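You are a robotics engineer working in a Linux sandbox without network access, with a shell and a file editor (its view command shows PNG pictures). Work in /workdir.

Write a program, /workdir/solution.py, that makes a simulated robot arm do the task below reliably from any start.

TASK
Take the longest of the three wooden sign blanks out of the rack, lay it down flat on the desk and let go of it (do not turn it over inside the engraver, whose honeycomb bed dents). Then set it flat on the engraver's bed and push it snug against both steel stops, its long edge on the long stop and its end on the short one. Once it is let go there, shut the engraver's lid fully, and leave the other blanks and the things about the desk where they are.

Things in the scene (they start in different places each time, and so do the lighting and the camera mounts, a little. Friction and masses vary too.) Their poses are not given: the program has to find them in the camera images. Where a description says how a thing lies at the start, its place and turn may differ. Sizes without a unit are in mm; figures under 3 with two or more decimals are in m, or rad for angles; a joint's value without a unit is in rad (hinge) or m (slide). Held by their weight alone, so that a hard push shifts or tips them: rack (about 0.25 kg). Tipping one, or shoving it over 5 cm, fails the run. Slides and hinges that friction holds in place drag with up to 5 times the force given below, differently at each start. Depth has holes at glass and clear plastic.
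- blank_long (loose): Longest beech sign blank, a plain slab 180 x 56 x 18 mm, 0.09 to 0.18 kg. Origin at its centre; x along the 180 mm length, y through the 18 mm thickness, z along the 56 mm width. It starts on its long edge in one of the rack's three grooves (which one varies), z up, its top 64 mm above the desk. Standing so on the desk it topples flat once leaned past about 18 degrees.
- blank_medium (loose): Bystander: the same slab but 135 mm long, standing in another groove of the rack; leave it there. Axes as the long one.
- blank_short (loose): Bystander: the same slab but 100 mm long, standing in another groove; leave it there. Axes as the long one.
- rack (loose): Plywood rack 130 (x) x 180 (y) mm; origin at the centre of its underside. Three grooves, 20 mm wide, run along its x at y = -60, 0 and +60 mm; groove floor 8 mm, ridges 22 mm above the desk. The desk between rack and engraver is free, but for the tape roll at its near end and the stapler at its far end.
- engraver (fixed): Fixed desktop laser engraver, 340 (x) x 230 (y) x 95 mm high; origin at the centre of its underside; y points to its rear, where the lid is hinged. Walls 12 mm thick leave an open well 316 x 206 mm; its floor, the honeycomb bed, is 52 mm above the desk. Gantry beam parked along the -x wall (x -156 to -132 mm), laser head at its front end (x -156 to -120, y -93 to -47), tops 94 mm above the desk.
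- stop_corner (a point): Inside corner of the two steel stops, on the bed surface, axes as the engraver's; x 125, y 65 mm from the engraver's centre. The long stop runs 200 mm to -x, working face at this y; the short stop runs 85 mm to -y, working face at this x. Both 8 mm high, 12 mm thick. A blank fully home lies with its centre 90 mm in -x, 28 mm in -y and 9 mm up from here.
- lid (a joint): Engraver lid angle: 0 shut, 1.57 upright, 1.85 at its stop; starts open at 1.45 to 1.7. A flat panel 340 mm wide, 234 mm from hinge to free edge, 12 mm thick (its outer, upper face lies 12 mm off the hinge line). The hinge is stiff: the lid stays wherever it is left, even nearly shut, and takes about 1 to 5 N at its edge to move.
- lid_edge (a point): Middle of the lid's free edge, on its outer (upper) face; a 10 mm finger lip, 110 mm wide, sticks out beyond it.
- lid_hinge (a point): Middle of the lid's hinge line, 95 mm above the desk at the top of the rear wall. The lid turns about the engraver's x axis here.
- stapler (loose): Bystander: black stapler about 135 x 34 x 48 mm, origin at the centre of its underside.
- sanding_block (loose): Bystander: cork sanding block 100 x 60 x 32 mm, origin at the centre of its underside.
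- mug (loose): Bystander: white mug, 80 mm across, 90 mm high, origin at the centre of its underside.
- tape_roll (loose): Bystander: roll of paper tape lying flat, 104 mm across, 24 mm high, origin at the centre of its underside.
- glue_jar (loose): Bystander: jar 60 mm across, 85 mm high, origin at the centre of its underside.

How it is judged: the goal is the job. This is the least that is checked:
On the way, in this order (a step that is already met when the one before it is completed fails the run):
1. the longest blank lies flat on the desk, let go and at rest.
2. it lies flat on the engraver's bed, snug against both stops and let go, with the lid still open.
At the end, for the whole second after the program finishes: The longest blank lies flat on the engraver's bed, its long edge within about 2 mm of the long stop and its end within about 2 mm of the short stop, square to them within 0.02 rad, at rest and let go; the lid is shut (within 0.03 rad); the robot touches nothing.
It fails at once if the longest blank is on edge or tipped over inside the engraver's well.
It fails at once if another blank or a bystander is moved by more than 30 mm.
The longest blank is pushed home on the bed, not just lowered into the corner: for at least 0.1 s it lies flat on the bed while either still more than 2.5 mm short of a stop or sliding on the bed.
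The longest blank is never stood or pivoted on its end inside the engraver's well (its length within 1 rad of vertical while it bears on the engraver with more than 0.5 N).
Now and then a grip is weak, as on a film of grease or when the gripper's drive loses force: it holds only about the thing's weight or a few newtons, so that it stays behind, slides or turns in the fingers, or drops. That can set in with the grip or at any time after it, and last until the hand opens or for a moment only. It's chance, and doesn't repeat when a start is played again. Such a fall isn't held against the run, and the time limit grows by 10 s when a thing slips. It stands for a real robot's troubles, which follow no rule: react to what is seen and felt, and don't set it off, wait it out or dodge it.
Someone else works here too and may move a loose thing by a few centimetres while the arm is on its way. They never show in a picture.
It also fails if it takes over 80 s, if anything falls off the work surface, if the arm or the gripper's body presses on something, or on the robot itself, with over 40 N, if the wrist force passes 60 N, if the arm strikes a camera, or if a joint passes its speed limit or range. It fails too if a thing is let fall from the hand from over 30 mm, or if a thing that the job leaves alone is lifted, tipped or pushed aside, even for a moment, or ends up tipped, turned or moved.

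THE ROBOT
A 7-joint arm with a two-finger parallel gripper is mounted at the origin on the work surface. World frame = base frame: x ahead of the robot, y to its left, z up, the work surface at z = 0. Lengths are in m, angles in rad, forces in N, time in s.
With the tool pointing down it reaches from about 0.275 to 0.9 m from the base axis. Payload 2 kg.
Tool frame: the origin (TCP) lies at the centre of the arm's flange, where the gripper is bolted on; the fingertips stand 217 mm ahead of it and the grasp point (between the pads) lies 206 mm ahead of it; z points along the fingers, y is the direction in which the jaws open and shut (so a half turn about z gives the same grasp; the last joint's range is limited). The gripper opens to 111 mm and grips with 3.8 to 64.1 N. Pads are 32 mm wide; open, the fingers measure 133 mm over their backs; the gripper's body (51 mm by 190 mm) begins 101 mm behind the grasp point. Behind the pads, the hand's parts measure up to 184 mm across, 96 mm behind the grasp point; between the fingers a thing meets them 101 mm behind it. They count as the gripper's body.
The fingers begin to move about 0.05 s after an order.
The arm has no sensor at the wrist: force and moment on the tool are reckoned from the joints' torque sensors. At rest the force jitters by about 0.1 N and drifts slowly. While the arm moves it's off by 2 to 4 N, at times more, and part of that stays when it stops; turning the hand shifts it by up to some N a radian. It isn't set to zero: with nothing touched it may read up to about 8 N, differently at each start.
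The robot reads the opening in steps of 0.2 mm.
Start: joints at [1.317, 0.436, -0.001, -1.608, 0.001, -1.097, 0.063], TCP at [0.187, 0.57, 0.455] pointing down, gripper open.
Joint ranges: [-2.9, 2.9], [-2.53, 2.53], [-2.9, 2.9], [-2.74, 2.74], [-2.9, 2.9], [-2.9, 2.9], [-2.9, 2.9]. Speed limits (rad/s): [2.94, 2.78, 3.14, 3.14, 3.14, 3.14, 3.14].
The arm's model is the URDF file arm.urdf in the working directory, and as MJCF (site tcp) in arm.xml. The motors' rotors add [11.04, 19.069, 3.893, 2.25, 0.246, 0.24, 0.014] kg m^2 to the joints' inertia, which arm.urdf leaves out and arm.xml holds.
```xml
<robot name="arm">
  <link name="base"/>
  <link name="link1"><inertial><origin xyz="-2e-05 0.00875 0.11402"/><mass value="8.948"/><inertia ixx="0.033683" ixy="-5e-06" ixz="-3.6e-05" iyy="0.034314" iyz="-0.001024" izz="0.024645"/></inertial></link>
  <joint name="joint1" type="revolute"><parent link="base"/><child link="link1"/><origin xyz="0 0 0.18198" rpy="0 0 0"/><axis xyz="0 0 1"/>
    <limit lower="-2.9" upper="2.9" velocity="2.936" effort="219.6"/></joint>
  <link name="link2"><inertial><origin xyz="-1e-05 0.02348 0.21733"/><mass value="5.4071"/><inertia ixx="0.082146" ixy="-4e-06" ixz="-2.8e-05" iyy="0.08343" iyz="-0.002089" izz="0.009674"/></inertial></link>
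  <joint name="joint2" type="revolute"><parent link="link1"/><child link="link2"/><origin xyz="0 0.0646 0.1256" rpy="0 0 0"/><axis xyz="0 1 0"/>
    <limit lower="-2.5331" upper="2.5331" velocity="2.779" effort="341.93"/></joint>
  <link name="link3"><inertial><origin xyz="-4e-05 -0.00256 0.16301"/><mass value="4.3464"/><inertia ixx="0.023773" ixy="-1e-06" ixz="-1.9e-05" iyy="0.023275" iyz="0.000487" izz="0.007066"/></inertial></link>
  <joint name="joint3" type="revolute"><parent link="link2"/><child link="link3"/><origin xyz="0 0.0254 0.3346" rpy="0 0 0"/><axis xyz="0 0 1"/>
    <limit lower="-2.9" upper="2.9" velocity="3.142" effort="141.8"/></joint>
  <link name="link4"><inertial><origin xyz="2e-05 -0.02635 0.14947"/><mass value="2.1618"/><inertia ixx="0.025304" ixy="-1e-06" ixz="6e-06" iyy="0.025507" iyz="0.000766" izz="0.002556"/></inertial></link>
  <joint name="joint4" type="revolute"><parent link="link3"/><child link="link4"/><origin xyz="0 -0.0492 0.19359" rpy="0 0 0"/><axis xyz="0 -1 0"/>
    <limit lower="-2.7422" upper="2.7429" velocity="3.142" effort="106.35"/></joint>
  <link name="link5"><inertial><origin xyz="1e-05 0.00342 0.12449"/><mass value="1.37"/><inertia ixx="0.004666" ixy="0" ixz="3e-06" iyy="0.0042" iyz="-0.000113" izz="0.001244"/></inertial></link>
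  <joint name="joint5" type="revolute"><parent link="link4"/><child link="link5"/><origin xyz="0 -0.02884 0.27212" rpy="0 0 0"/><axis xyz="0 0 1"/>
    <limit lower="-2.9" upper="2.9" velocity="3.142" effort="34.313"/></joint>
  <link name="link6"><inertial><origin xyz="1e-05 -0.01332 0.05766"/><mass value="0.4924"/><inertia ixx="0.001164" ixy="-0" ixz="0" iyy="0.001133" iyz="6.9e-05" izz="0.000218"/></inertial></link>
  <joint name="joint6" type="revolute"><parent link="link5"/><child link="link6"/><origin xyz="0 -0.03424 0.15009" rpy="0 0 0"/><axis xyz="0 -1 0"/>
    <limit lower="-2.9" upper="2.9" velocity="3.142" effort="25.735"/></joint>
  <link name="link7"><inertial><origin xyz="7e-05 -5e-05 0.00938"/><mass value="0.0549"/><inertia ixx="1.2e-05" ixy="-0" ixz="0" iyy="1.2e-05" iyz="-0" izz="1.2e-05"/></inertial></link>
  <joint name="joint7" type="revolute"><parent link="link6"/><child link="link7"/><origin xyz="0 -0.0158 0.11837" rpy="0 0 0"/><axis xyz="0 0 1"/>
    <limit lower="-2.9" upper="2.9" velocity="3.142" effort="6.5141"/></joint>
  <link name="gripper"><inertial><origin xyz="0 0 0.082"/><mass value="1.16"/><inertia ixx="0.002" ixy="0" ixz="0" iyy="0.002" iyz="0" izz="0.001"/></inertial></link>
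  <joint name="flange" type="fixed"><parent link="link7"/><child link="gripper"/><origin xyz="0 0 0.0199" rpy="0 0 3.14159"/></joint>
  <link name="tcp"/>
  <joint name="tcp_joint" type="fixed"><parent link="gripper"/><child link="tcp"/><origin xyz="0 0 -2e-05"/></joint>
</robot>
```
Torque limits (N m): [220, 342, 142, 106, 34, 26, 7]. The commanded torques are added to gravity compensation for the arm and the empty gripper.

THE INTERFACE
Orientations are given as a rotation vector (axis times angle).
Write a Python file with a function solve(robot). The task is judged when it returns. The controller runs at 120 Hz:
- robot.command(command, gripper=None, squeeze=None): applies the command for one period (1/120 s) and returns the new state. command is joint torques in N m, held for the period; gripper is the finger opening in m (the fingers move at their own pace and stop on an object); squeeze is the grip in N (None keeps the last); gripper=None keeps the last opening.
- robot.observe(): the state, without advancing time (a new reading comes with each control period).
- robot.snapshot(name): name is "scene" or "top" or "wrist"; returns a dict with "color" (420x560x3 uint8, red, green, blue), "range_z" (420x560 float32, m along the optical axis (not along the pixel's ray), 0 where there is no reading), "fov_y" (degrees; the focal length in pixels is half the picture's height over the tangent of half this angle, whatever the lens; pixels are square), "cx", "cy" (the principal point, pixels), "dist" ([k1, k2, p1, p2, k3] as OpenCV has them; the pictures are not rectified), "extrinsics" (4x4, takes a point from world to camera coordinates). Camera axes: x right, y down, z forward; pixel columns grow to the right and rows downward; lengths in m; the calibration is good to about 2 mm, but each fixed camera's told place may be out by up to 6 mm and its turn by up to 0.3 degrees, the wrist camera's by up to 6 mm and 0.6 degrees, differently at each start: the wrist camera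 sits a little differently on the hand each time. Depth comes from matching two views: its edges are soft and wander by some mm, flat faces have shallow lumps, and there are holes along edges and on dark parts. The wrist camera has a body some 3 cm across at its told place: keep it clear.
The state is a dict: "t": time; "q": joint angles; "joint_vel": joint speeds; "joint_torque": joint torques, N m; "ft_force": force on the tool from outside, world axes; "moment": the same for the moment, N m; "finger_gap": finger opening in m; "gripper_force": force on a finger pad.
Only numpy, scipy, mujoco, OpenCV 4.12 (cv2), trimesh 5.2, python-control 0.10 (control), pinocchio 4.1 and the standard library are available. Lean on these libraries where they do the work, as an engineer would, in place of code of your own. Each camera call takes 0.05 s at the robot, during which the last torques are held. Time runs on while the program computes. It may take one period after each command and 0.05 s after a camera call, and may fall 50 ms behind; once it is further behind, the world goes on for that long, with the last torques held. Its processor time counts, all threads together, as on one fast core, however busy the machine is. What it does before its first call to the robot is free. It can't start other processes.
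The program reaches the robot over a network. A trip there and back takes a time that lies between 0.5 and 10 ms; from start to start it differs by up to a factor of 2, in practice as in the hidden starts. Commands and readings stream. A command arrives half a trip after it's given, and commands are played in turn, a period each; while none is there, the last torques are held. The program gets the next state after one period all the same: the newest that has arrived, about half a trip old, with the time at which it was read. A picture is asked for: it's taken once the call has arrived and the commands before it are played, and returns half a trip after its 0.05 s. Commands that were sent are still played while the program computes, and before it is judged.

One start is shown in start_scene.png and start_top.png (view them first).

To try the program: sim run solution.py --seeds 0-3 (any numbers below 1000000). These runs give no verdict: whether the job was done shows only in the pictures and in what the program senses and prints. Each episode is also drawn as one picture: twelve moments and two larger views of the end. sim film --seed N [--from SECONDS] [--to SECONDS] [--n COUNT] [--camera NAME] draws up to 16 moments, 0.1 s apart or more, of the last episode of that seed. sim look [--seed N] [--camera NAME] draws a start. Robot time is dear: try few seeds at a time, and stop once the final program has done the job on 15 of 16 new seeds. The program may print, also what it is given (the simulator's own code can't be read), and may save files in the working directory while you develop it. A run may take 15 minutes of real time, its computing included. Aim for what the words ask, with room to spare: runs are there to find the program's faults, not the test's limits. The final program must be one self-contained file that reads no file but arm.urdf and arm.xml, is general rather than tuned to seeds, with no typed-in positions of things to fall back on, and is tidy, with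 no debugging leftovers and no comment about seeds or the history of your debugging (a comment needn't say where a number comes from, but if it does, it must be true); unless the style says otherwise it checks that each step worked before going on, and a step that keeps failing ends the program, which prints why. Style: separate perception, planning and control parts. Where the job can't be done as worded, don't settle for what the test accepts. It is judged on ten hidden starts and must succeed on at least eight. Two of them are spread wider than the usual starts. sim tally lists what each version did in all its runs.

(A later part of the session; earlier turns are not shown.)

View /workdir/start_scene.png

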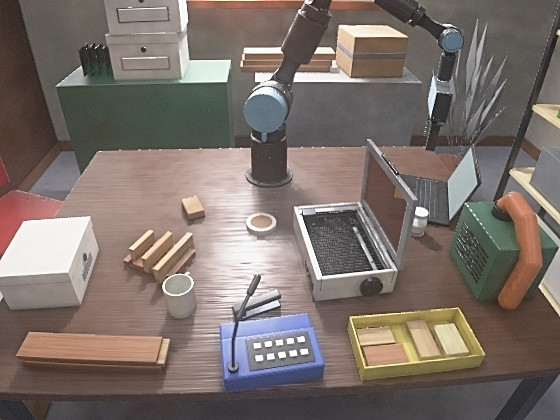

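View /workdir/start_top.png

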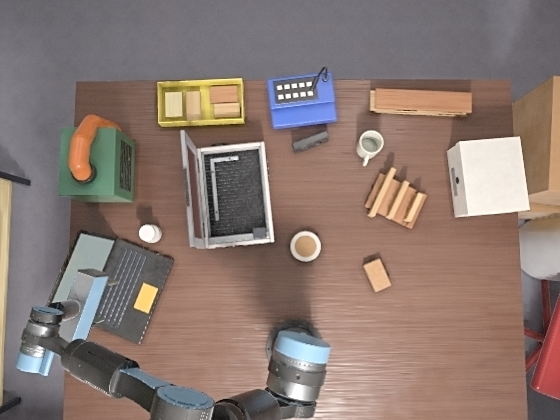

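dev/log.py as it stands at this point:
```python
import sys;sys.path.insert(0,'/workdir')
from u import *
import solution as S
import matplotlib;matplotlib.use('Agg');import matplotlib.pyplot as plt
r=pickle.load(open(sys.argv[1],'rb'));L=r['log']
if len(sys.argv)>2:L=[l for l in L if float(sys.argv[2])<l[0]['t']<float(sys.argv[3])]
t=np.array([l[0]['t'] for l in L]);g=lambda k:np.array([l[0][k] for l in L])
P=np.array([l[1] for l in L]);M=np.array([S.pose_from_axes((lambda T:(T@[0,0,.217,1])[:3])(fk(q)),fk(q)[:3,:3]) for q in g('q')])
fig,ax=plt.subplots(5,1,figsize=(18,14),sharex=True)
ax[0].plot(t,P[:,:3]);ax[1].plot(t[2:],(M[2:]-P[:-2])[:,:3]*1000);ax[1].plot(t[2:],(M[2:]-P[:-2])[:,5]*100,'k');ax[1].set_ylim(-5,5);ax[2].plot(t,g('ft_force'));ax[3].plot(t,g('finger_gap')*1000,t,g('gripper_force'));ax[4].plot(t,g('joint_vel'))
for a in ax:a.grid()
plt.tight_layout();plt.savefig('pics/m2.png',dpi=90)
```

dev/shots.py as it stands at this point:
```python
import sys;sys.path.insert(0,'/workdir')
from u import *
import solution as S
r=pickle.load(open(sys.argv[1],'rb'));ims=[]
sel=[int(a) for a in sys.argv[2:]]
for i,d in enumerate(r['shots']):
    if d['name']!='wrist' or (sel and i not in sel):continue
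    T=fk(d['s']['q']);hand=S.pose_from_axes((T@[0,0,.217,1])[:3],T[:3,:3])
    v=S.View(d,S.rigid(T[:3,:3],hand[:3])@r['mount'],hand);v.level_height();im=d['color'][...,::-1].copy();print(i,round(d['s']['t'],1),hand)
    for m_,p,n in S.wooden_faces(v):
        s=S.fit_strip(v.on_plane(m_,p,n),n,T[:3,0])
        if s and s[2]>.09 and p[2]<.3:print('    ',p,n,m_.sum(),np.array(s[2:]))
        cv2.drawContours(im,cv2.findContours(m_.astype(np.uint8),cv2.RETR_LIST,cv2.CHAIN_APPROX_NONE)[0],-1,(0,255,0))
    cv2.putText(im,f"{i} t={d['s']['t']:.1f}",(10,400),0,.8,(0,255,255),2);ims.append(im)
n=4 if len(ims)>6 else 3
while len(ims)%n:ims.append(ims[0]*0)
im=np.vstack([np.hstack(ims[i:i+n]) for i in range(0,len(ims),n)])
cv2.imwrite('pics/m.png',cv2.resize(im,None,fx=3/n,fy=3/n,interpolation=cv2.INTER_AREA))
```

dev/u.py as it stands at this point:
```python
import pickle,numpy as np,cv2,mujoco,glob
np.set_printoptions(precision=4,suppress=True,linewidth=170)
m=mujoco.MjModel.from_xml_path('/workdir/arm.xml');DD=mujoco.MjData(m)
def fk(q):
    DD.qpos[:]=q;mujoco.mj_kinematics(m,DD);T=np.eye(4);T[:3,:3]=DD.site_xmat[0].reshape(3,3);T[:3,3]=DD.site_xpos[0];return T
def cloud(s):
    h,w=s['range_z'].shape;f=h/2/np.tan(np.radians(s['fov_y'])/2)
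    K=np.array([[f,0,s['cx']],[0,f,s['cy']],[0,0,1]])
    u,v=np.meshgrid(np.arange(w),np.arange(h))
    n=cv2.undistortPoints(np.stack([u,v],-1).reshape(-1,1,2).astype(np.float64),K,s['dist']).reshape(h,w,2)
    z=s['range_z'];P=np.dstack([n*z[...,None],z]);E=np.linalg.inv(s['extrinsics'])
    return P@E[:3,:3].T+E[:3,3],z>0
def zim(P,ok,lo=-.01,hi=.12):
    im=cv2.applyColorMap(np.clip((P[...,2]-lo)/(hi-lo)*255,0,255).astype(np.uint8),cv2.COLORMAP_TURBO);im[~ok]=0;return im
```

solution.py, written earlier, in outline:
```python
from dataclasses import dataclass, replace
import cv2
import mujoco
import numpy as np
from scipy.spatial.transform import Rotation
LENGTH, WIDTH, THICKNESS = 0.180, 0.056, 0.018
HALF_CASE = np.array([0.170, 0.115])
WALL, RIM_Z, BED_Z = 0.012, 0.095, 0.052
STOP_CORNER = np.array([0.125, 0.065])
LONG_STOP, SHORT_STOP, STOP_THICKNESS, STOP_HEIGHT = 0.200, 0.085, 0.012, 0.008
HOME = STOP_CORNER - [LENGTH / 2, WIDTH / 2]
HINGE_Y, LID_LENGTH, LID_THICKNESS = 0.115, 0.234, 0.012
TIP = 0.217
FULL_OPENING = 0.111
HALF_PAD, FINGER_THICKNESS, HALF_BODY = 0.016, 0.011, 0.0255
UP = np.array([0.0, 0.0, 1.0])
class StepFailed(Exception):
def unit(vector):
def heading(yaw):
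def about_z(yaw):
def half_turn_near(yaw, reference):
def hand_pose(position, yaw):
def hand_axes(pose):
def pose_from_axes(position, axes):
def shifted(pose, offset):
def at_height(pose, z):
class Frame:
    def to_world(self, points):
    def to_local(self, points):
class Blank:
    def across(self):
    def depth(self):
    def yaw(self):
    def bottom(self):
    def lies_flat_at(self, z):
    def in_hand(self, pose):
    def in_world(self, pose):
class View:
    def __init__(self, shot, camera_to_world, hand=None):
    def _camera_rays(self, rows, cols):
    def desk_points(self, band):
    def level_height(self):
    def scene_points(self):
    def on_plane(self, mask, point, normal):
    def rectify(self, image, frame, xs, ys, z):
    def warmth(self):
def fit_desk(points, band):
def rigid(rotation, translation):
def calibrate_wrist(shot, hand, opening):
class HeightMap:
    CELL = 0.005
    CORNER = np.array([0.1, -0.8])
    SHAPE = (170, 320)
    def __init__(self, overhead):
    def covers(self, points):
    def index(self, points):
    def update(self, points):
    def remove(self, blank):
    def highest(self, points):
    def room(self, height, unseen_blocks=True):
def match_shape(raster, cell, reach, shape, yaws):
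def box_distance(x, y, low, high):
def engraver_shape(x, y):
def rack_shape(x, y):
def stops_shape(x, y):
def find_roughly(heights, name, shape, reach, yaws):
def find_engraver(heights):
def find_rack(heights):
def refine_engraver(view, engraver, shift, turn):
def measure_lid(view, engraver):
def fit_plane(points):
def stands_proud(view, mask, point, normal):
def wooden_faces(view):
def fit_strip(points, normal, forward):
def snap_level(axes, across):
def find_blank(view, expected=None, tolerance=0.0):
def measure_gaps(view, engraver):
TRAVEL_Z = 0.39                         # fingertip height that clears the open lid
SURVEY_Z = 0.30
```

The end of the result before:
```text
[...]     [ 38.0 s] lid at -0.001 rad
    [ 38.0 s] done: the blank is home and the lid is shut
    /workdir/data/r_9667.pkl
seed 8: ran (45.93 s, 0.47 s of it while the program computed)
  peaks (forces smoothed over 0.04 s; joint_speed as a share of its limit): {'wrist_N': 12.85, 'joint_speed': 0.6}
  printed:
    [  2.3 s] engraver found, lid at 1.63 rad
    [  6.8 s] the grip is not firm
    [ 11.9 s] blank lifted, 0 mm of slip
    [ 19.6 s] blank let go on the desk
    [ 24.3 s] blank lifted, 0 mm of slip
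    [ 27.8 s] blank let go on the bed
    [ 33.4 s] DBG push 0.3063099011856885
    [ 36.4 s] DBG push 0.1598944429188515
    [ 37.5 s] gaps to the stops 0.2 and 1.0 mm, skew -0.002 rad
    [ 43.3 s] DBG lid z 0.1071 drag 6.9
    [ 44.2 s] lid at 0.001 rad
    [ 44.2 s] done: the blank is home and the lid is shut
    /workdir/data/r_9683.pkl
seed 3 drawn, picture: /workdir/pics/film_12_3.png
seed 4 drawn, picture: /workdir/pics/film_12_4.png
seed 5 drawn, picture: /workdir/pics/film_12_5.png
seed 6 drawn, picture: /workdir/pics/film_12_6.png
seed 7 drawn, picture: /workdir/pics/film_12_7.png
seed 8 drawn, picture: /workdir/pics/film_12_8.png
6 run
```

```bash
cd /workdir; python dev/log.py data/r_9683.pkl 4 22; python dev/shots.py data/r_9683.pkl >/dev/null
```

View /workdir/pics/m2.png

View /workdir/pics/m.png

View /workdir/pics/film_12_4.png

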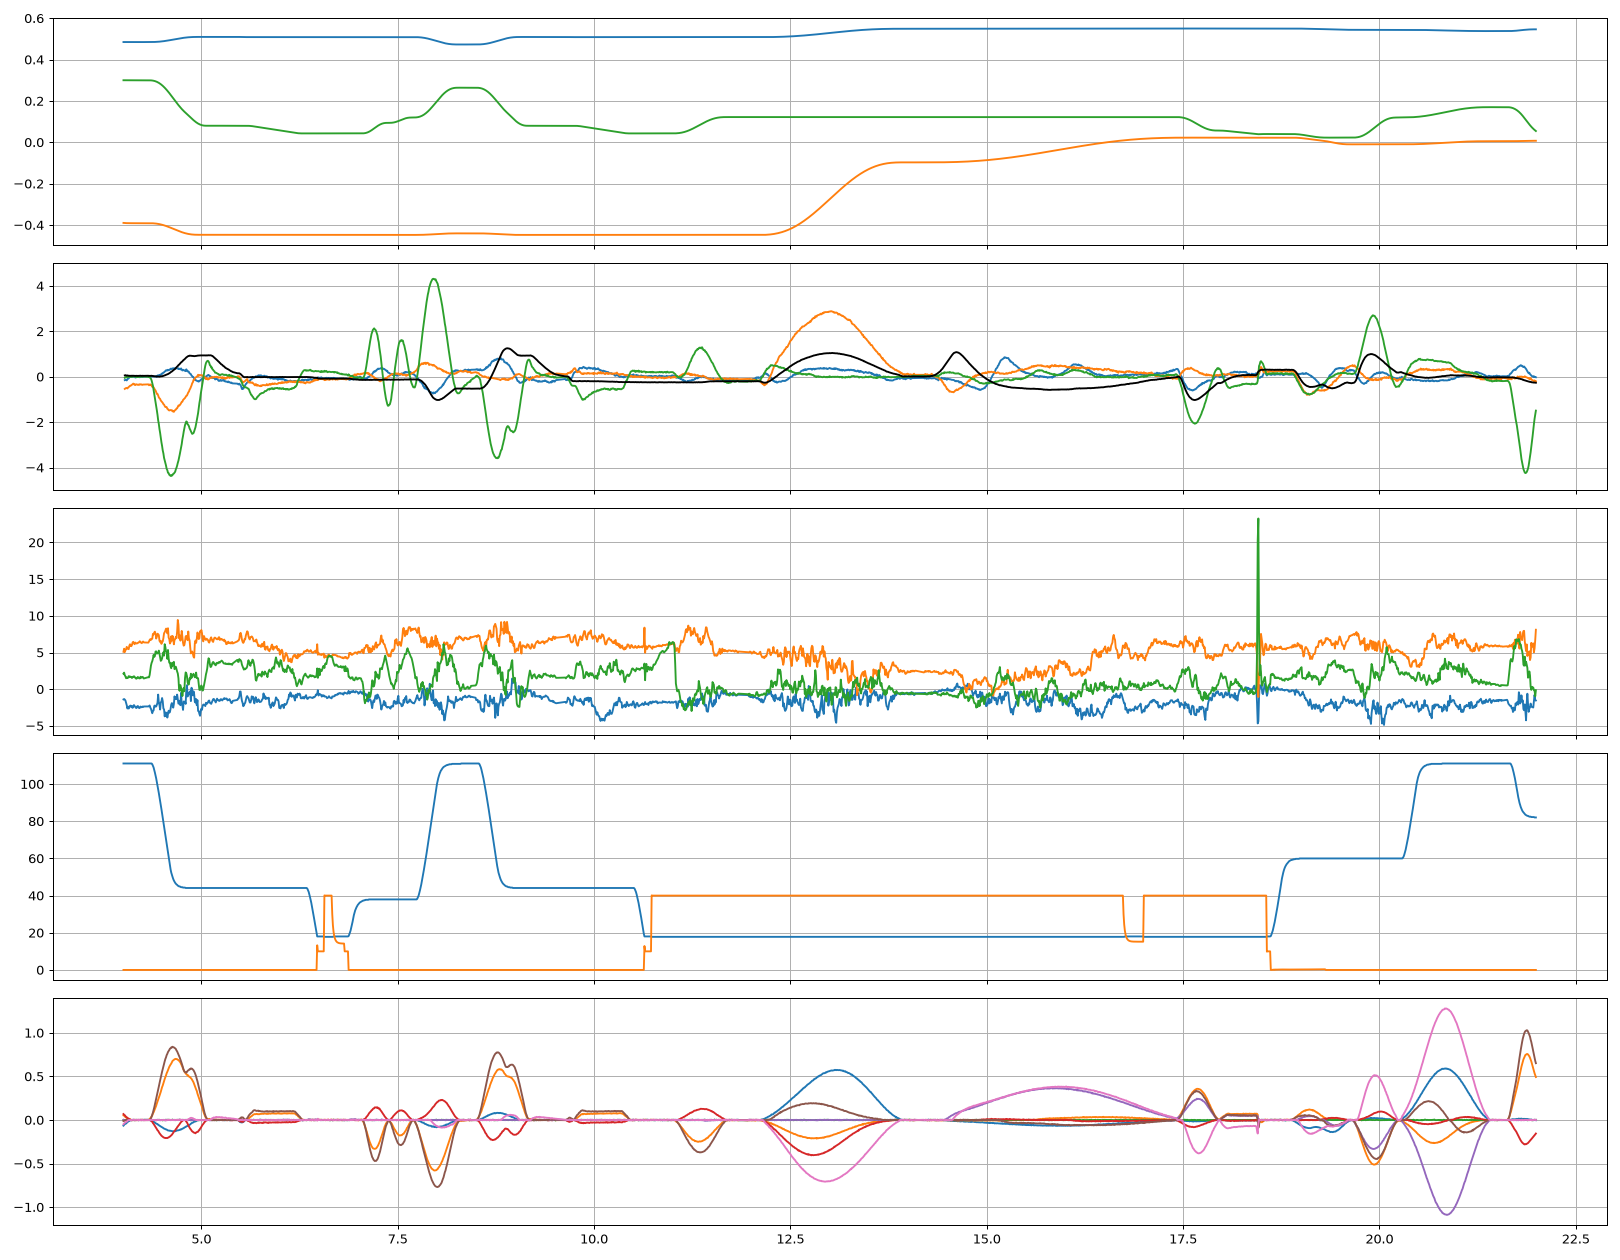

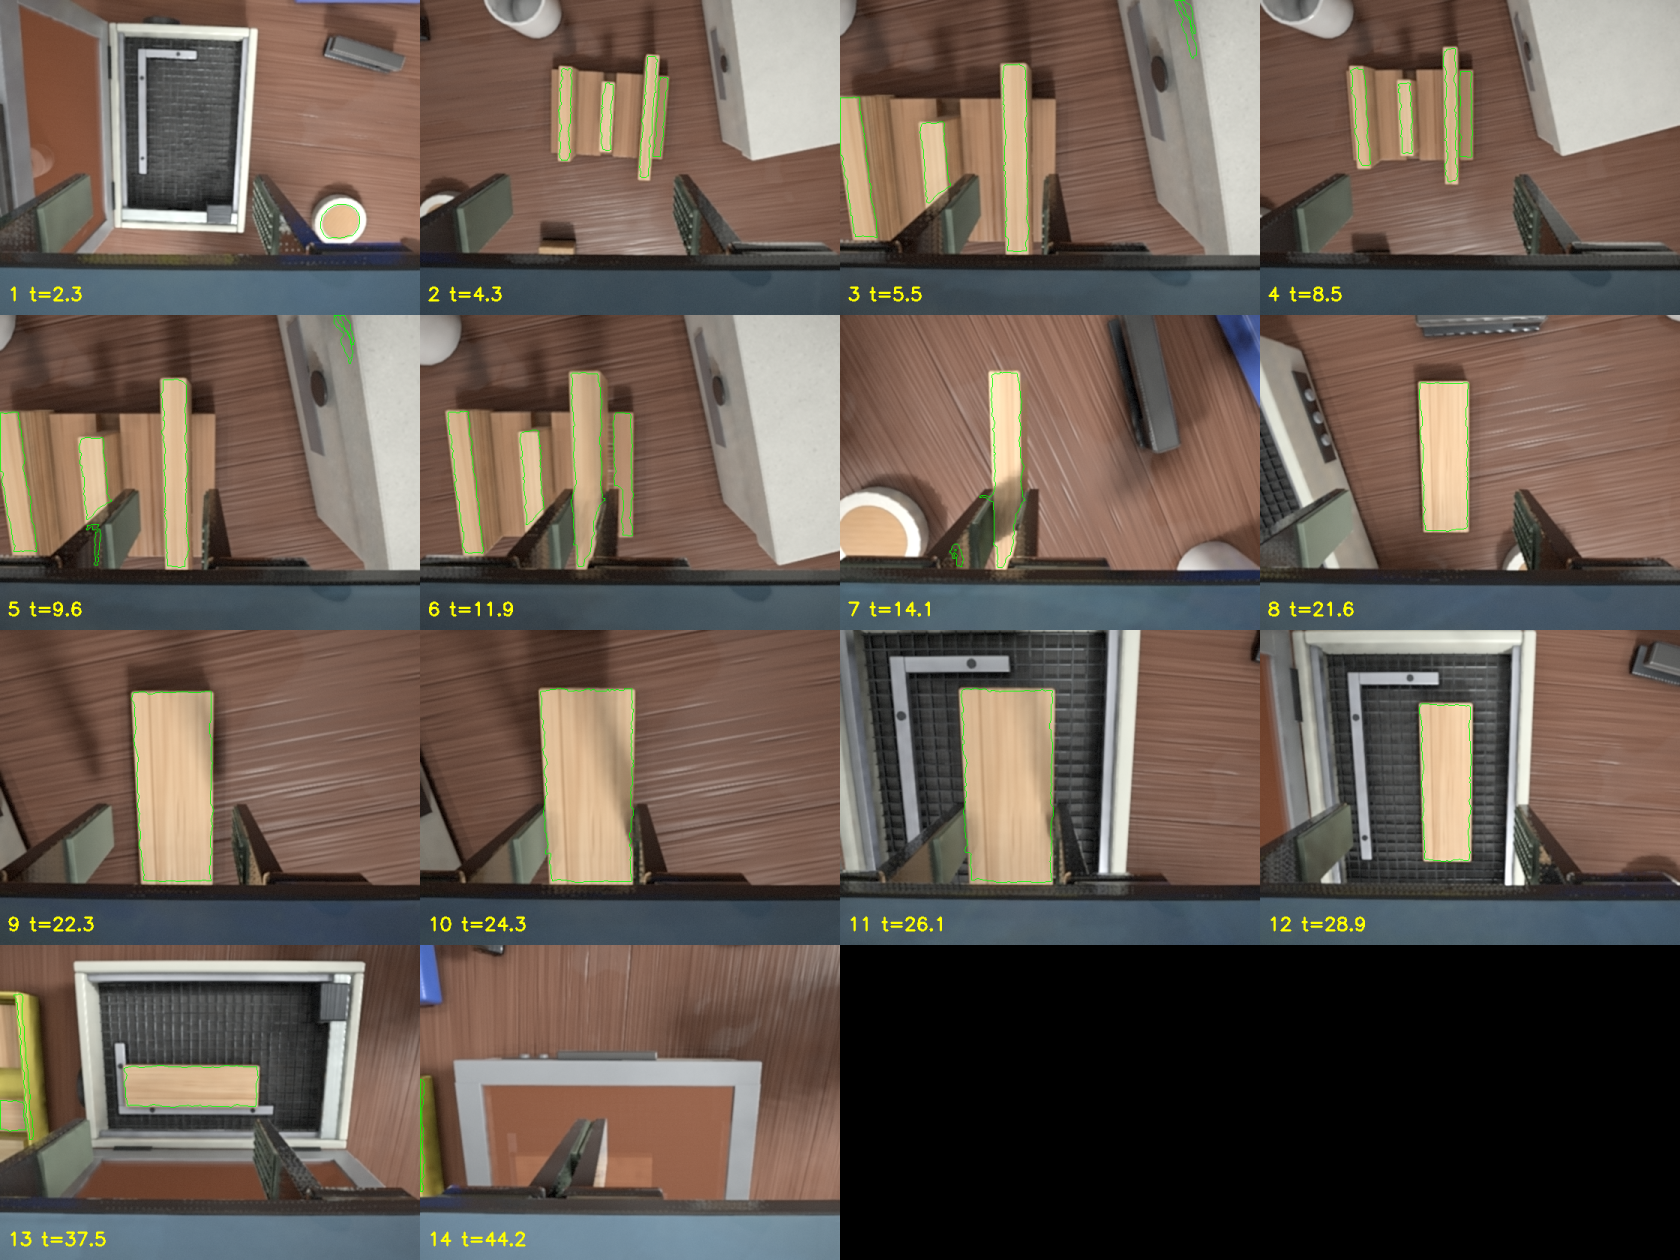

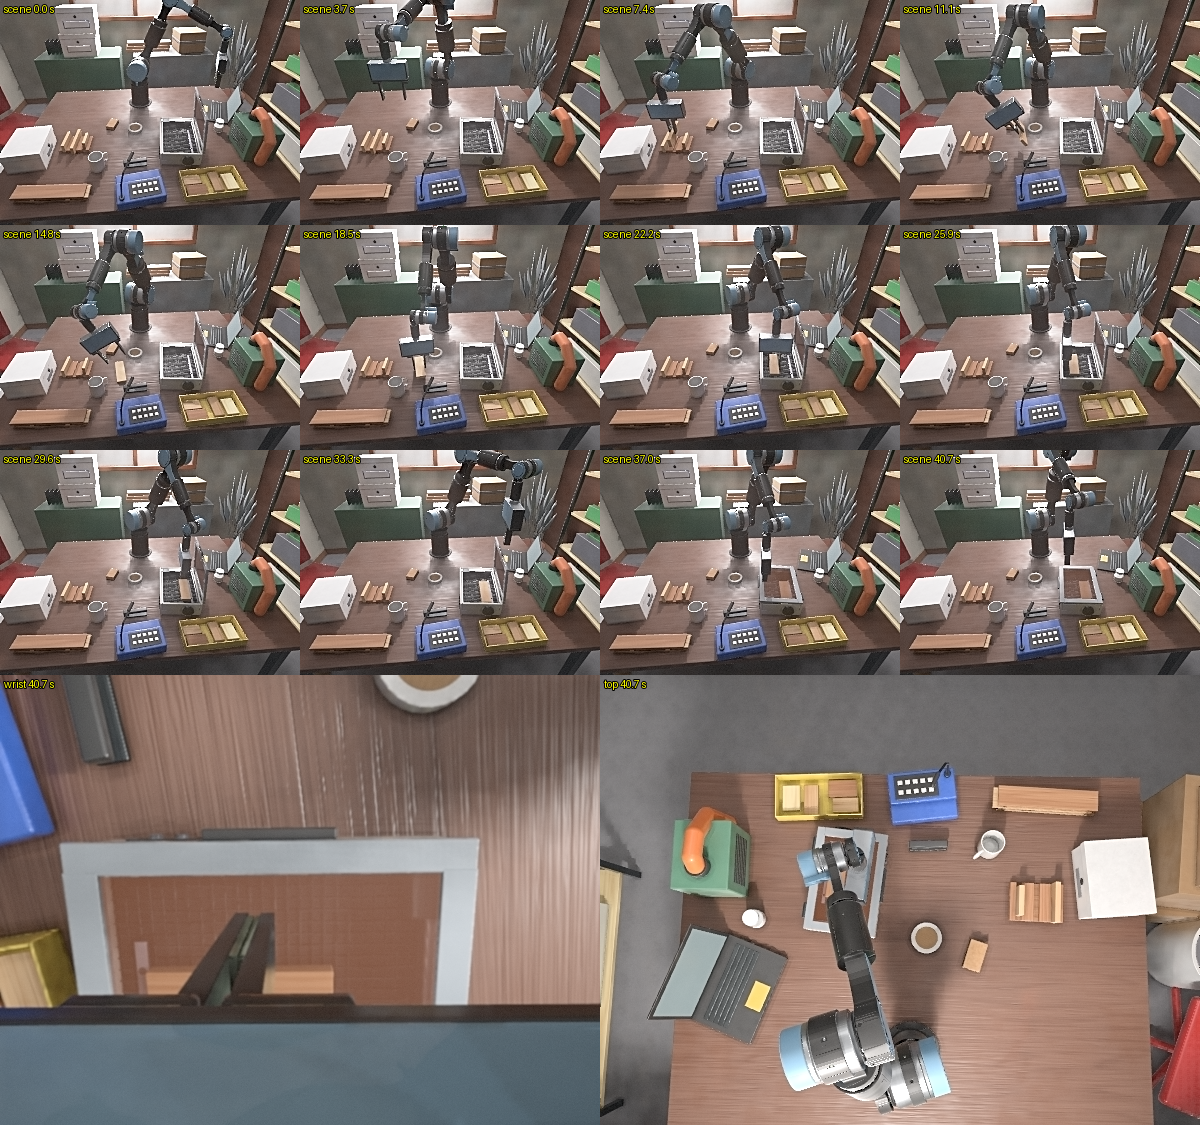

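```bash
cd /workdir; cat > dev/marg.py <<'E'
import sys;sys.path.insert(0,'/workdir')
from u import *
import solution as S,os
ms=S.match_shape;sc=[]
def spy(*a):
    r=ms(*a);sc.append(round(float(r[0]),2));return r
S.match_shape=spy
fs=sys.argv[1:] or sorted(glob.glob('data/r_*'),key=os.path.getmtime)
for f in fs:
    r=pickle.load(open(f,'rb'));D=r['shots'];sc.clear()
    H=S.HeightMap(S.View(D[0],np.linalg.inv(D[0]['extrinsics'])));e0=S.find_engraver(H);k=S.find_rack(H);out=[]
    for i,d in enumerate(D[1:],1):
        T=fk(d['s']['q']);hand=S.pose_from_axes((T@[0,0,.217,1])[:3],T[:3,:3])
        v=S.View(d,S.rigid(T[:3,:3],hand[:3])@r['mount'],hand);v.level_height()
        if i==1:e=S.refine_engraver(v,e0,.03,.12);print(f,sc,'rough err',(e.origin-e0.origin)[:2]*1000,round(e.yaw-e0.yaw,3),'eng',e.origin[:2],round(e.yaw,2),'rack',k.origin[:2],round(k.yaw,2));continue
        best=None
        for m_,p,n in S.wooden_faces(v):
            s=S.fit_strip(v.on_plane(m_,p,n),n,T[:3,0])
            if s and s[2]>.1 and s[3]>.01 and (best is None or (s[2]+5*p[2]*(p[2]<.2))>best[0]):
                inner=cv2.dilate(m_.astype(np.uint8),np.ones((11,11),np.uint8));ring=(cv2.dilate(inner,np.ones((7,7),np.uint8))>inner)&v.valid
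                best=(s[2]+5*p[2]*(p[2]<.2),'%d:%.0fx%.1f w%d r%d p%.2f'%(i,s[2]*1e3,s[3]*1e3,np.percentile(v.warmth()[m_],3),np.percentile(v.color[...,0][m_],3),np.mean((v.points[ring]-p)@n<-.005)))
        if best:out.append(best[1])
        if i==len(D)-2:
            b=S.find_blank(v);print('    home by depth',b and (np.array(S.place_on_bed(b,e))-[*S.HOME,0])*1000,'colour',np.array(S.measure_gaps(v,e))*1000 if hasattr(S,'measure_gaps') else '')
    print('    ',' | '.join(out))
E
python dev/marg.py
```

```text
data/r_4354.pkl [0.8, 0.81, 0.9, 0.93] rough err [-12.9579  -2.9487] 0.024 eng [0.5195 0.2096] -0.11 rack [ 0.4525 -0.4075] -0.73
    home by depth [ 0.4109 -0.2271 13.09  ] colour [-0.25   -0.2471  0.1216]
     2:173x13.3 w70 r226 p1.00 | 3:141x16.1 w60 r169 p0.93 | 4:122x16.4 w48 r136 p0.62 | 5:121x16.3 w59 r191 p0.61 | 6:177x53.6 w67 r224 p1.00 | 7:143x54.8 w62 r209 p0.86 | 8:125x55.0 w61 r195 p0.63 | 9:125x54.8 w58 r188 p0.63 | 10:177x53.1 w66 r217 p1.00 | 11:177x55.0 w61 r212 p0.95
data/r_4355.pkl [0.77, 0.79, 0.94, 0.94] rough err [ 1.0899 -9.9404] 0.0 eng [0.5336 0.2426] 0.11 rack [ 0.5425 -0.2575] -0.13
    home by depth [-0.2317 -0.659   8.5539] colour [ 0.75   -0.3187  7.3984]
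     2:175x13.6 w73 r220 p1.00 | 3:142x16.6 w66 r178 p0.94 | 4:117x16.6 w31 r105 p0.66 | 5:118x16.3 w46 r114 p0.65 | 6:129x18.6 w72 r215 p0.95 | 7:141x54.5 w61 r186 p0.86 | 8:123x54.2 w48 r141 p0.63 | 9:122x54.1 w49 r146 p0.63 | 10:176x53.6 w67 r223 p1.00 | 11:176x55.3 w62 r215 p0.95 | 12:179x54.8 w59 r214 p1.00 | 13:176x55.7 w59 r210 p0.95
data/r_7482.pkl [0.74, 0.76, 0.93, 0.94] rough err [-3.382   4.1845] -0.012 eng [0.5091 0.2067] 0.02 rack [ 0.5725 -0.3675] -0.01
    home by depth [ 0.197  -0.6266 -1.9495] colour [-0.25    0.2684 -0.2282]
     2:173x13.7 w69 r210 p1.00 | 3:135x16.7 w70 r215 p0.93 | 4:118x16.6 w47 r137 p0.62 | 5:118x16.9 w52 r151 p0.61 | 6:130x18.1 w66 r141 p1.00 | 7:128x25.7 w48 r85 p0.71 | 8:120x54.5 w61 r161 p0.64 | 9:120x54.4 w56 r156 p0.62 | 10:176x53.3 w68 r208 p1.00 | 11:176x54.4 w62 r207 p1.00
data/r_7488.pkl [0.73, 0.78, 0.94, 0.94] rough err [-4.0621  2.4101] -0.008 eng [0.5484 0.2349] -0.06 rack [ 0.3625 -0.2375] -0.61
    home by depth [ 1.4092 -0.5664 -1.6793] colour [-0.75    0.2107 -0.3567]
     2:172x14.4 w66 r204 p1.00 | 3:125x16.7 w65 r205 p0.92 | 4:108x16.9 w39 r128 p0.64 | 5:108x17.1 w29 r78 p0.61 | 6:175x53.1 w72 r226 p1.00 | 7:127x54.1 w60 r164 p0.85 | 8:112x54.3 w50 r134 p0.62 | 9:111x54.1 w51 r139 p0.63 | 10:175x52.2 w70 r222 p0.97 | 11:177x53.8 w56 r181 p1.00
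data/r_7486.pkl [0.8, 0.8, 0.92, 0.93] rough err [1.9249 9.3988] 0.02 eng [0.5344 0.2119] -0.03 rack [ 0.4725 -0.2575] -0.01
    home by depth [ 1.6981 -0.0771 -1.008 ] colour [-0.75    0.0566 -4.1572]
     2:175x13.9 w64 r218 p1.00 | 3:142x16.3 w52 r150 p0.93 | 4:120x16.4 w39 r114 p0.61 | 5:119x16.3 w53 r171 p0.62 | 6:176x53.1 w65 r218 p1.00 | 7:141x54.1 w60 r202 p0.86 | 8:123x54.8 w56 r178 p0.62 | 9:123x54.6 w46 r141 p0.63 | 10:176x53.0 w66 r221 p1.00 | 11:180x54.5 w55 r210 p1.00
data/r_7483.pkl [0.79, 0.79, 0.91, 0.94] rough err [-6.8508  6.5523] 0.016 eng [0.5556 0.2191] -0.11 rack [ 0.5025 -0.4275] -0.01
    home by depth [1.6166 0.5519 6.813 ] colour [ 0.25   -0.588  -2.0267]
     2:168x13.6 w66 r202 p1.00 | 3:128x16.6 w64 r177 p0.93 | 4:111x16.6 w35 r89 p0.63 | 5:110x16.5 w30 r76 p0.63 | 6:174x53.0 w66 r206 p1.00 | 7:127x54.4 w62 r185 p0.85 | 8:112x54.3 w49 r142 p0.61 | 9:112x54.0 w55 r159 p0.63 | 10:175x53.4 w68 r210 p0.99 | 11:175x53.7 w63 r207 p1.00
data/r_9667.pkl [0.75, 0.78, 0.93, 0.95] rough err [-2.7065 -1.3238] 0.06 eng [0.5398 0.2312] 0.01 rack [ 0.6025 -0.3175] -0.01
    home by depth [ 0.9728  0.7005 -3.2606] colour [-0.25   -0.6985  0.0314]
     2:176x15.1 w69 r169 p1.00 | 3:135x16.6 w71 r183 p0.94 | 4:116x16.9 w46 r119 p0.64 | 5:116x16.8 w58 r159 p0.62 | 6:176x53.4 w70 r228 p1.00 | 7:137x54.4 w67 r209 p0.85 | 8:119x54.2 w61 r180 p0.63 | 9:119x54.6 w53 r153 p0.62 | 10:177x52.9 w70 r219 p1.00 | 11:176x53.8 w55 r173 p1.00
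data/r_9683.pkl [0.72, 0.79, 0.92, 0.94] rough err [0.9706 2.0327] -0.036 eng [0.5235 0.2445] 0.07 rack [ 0.5325 -0.3975] -0.13
    home by depth [-0.003  -0.8292  3.8703] colour [ 0.25    1.046  -2.0608]
     2:173x14.0 w65 r218 p1.00 | 3:140x16.5 w64 r212 p0.93 | 4:173x14.7 w61 r208 p1.00 | 5:140x16.8 w64 r211 p0.95 | 6:118x16.4 w47 r149 p0.61 | 7:119x16.6 w32 r98 p0.62 | 8:176x54.1 w67 r225 p1.00 | 9:141x54.1 w57 r183 p0.87 | 10:122x54.5 w53 r158 p0.63 | 11:122x54.5 w55 r174 p0.62 | 12:178x53.7 w65 r221 p1.00 | 13:178x54.2 w53 r195 p1.00
```

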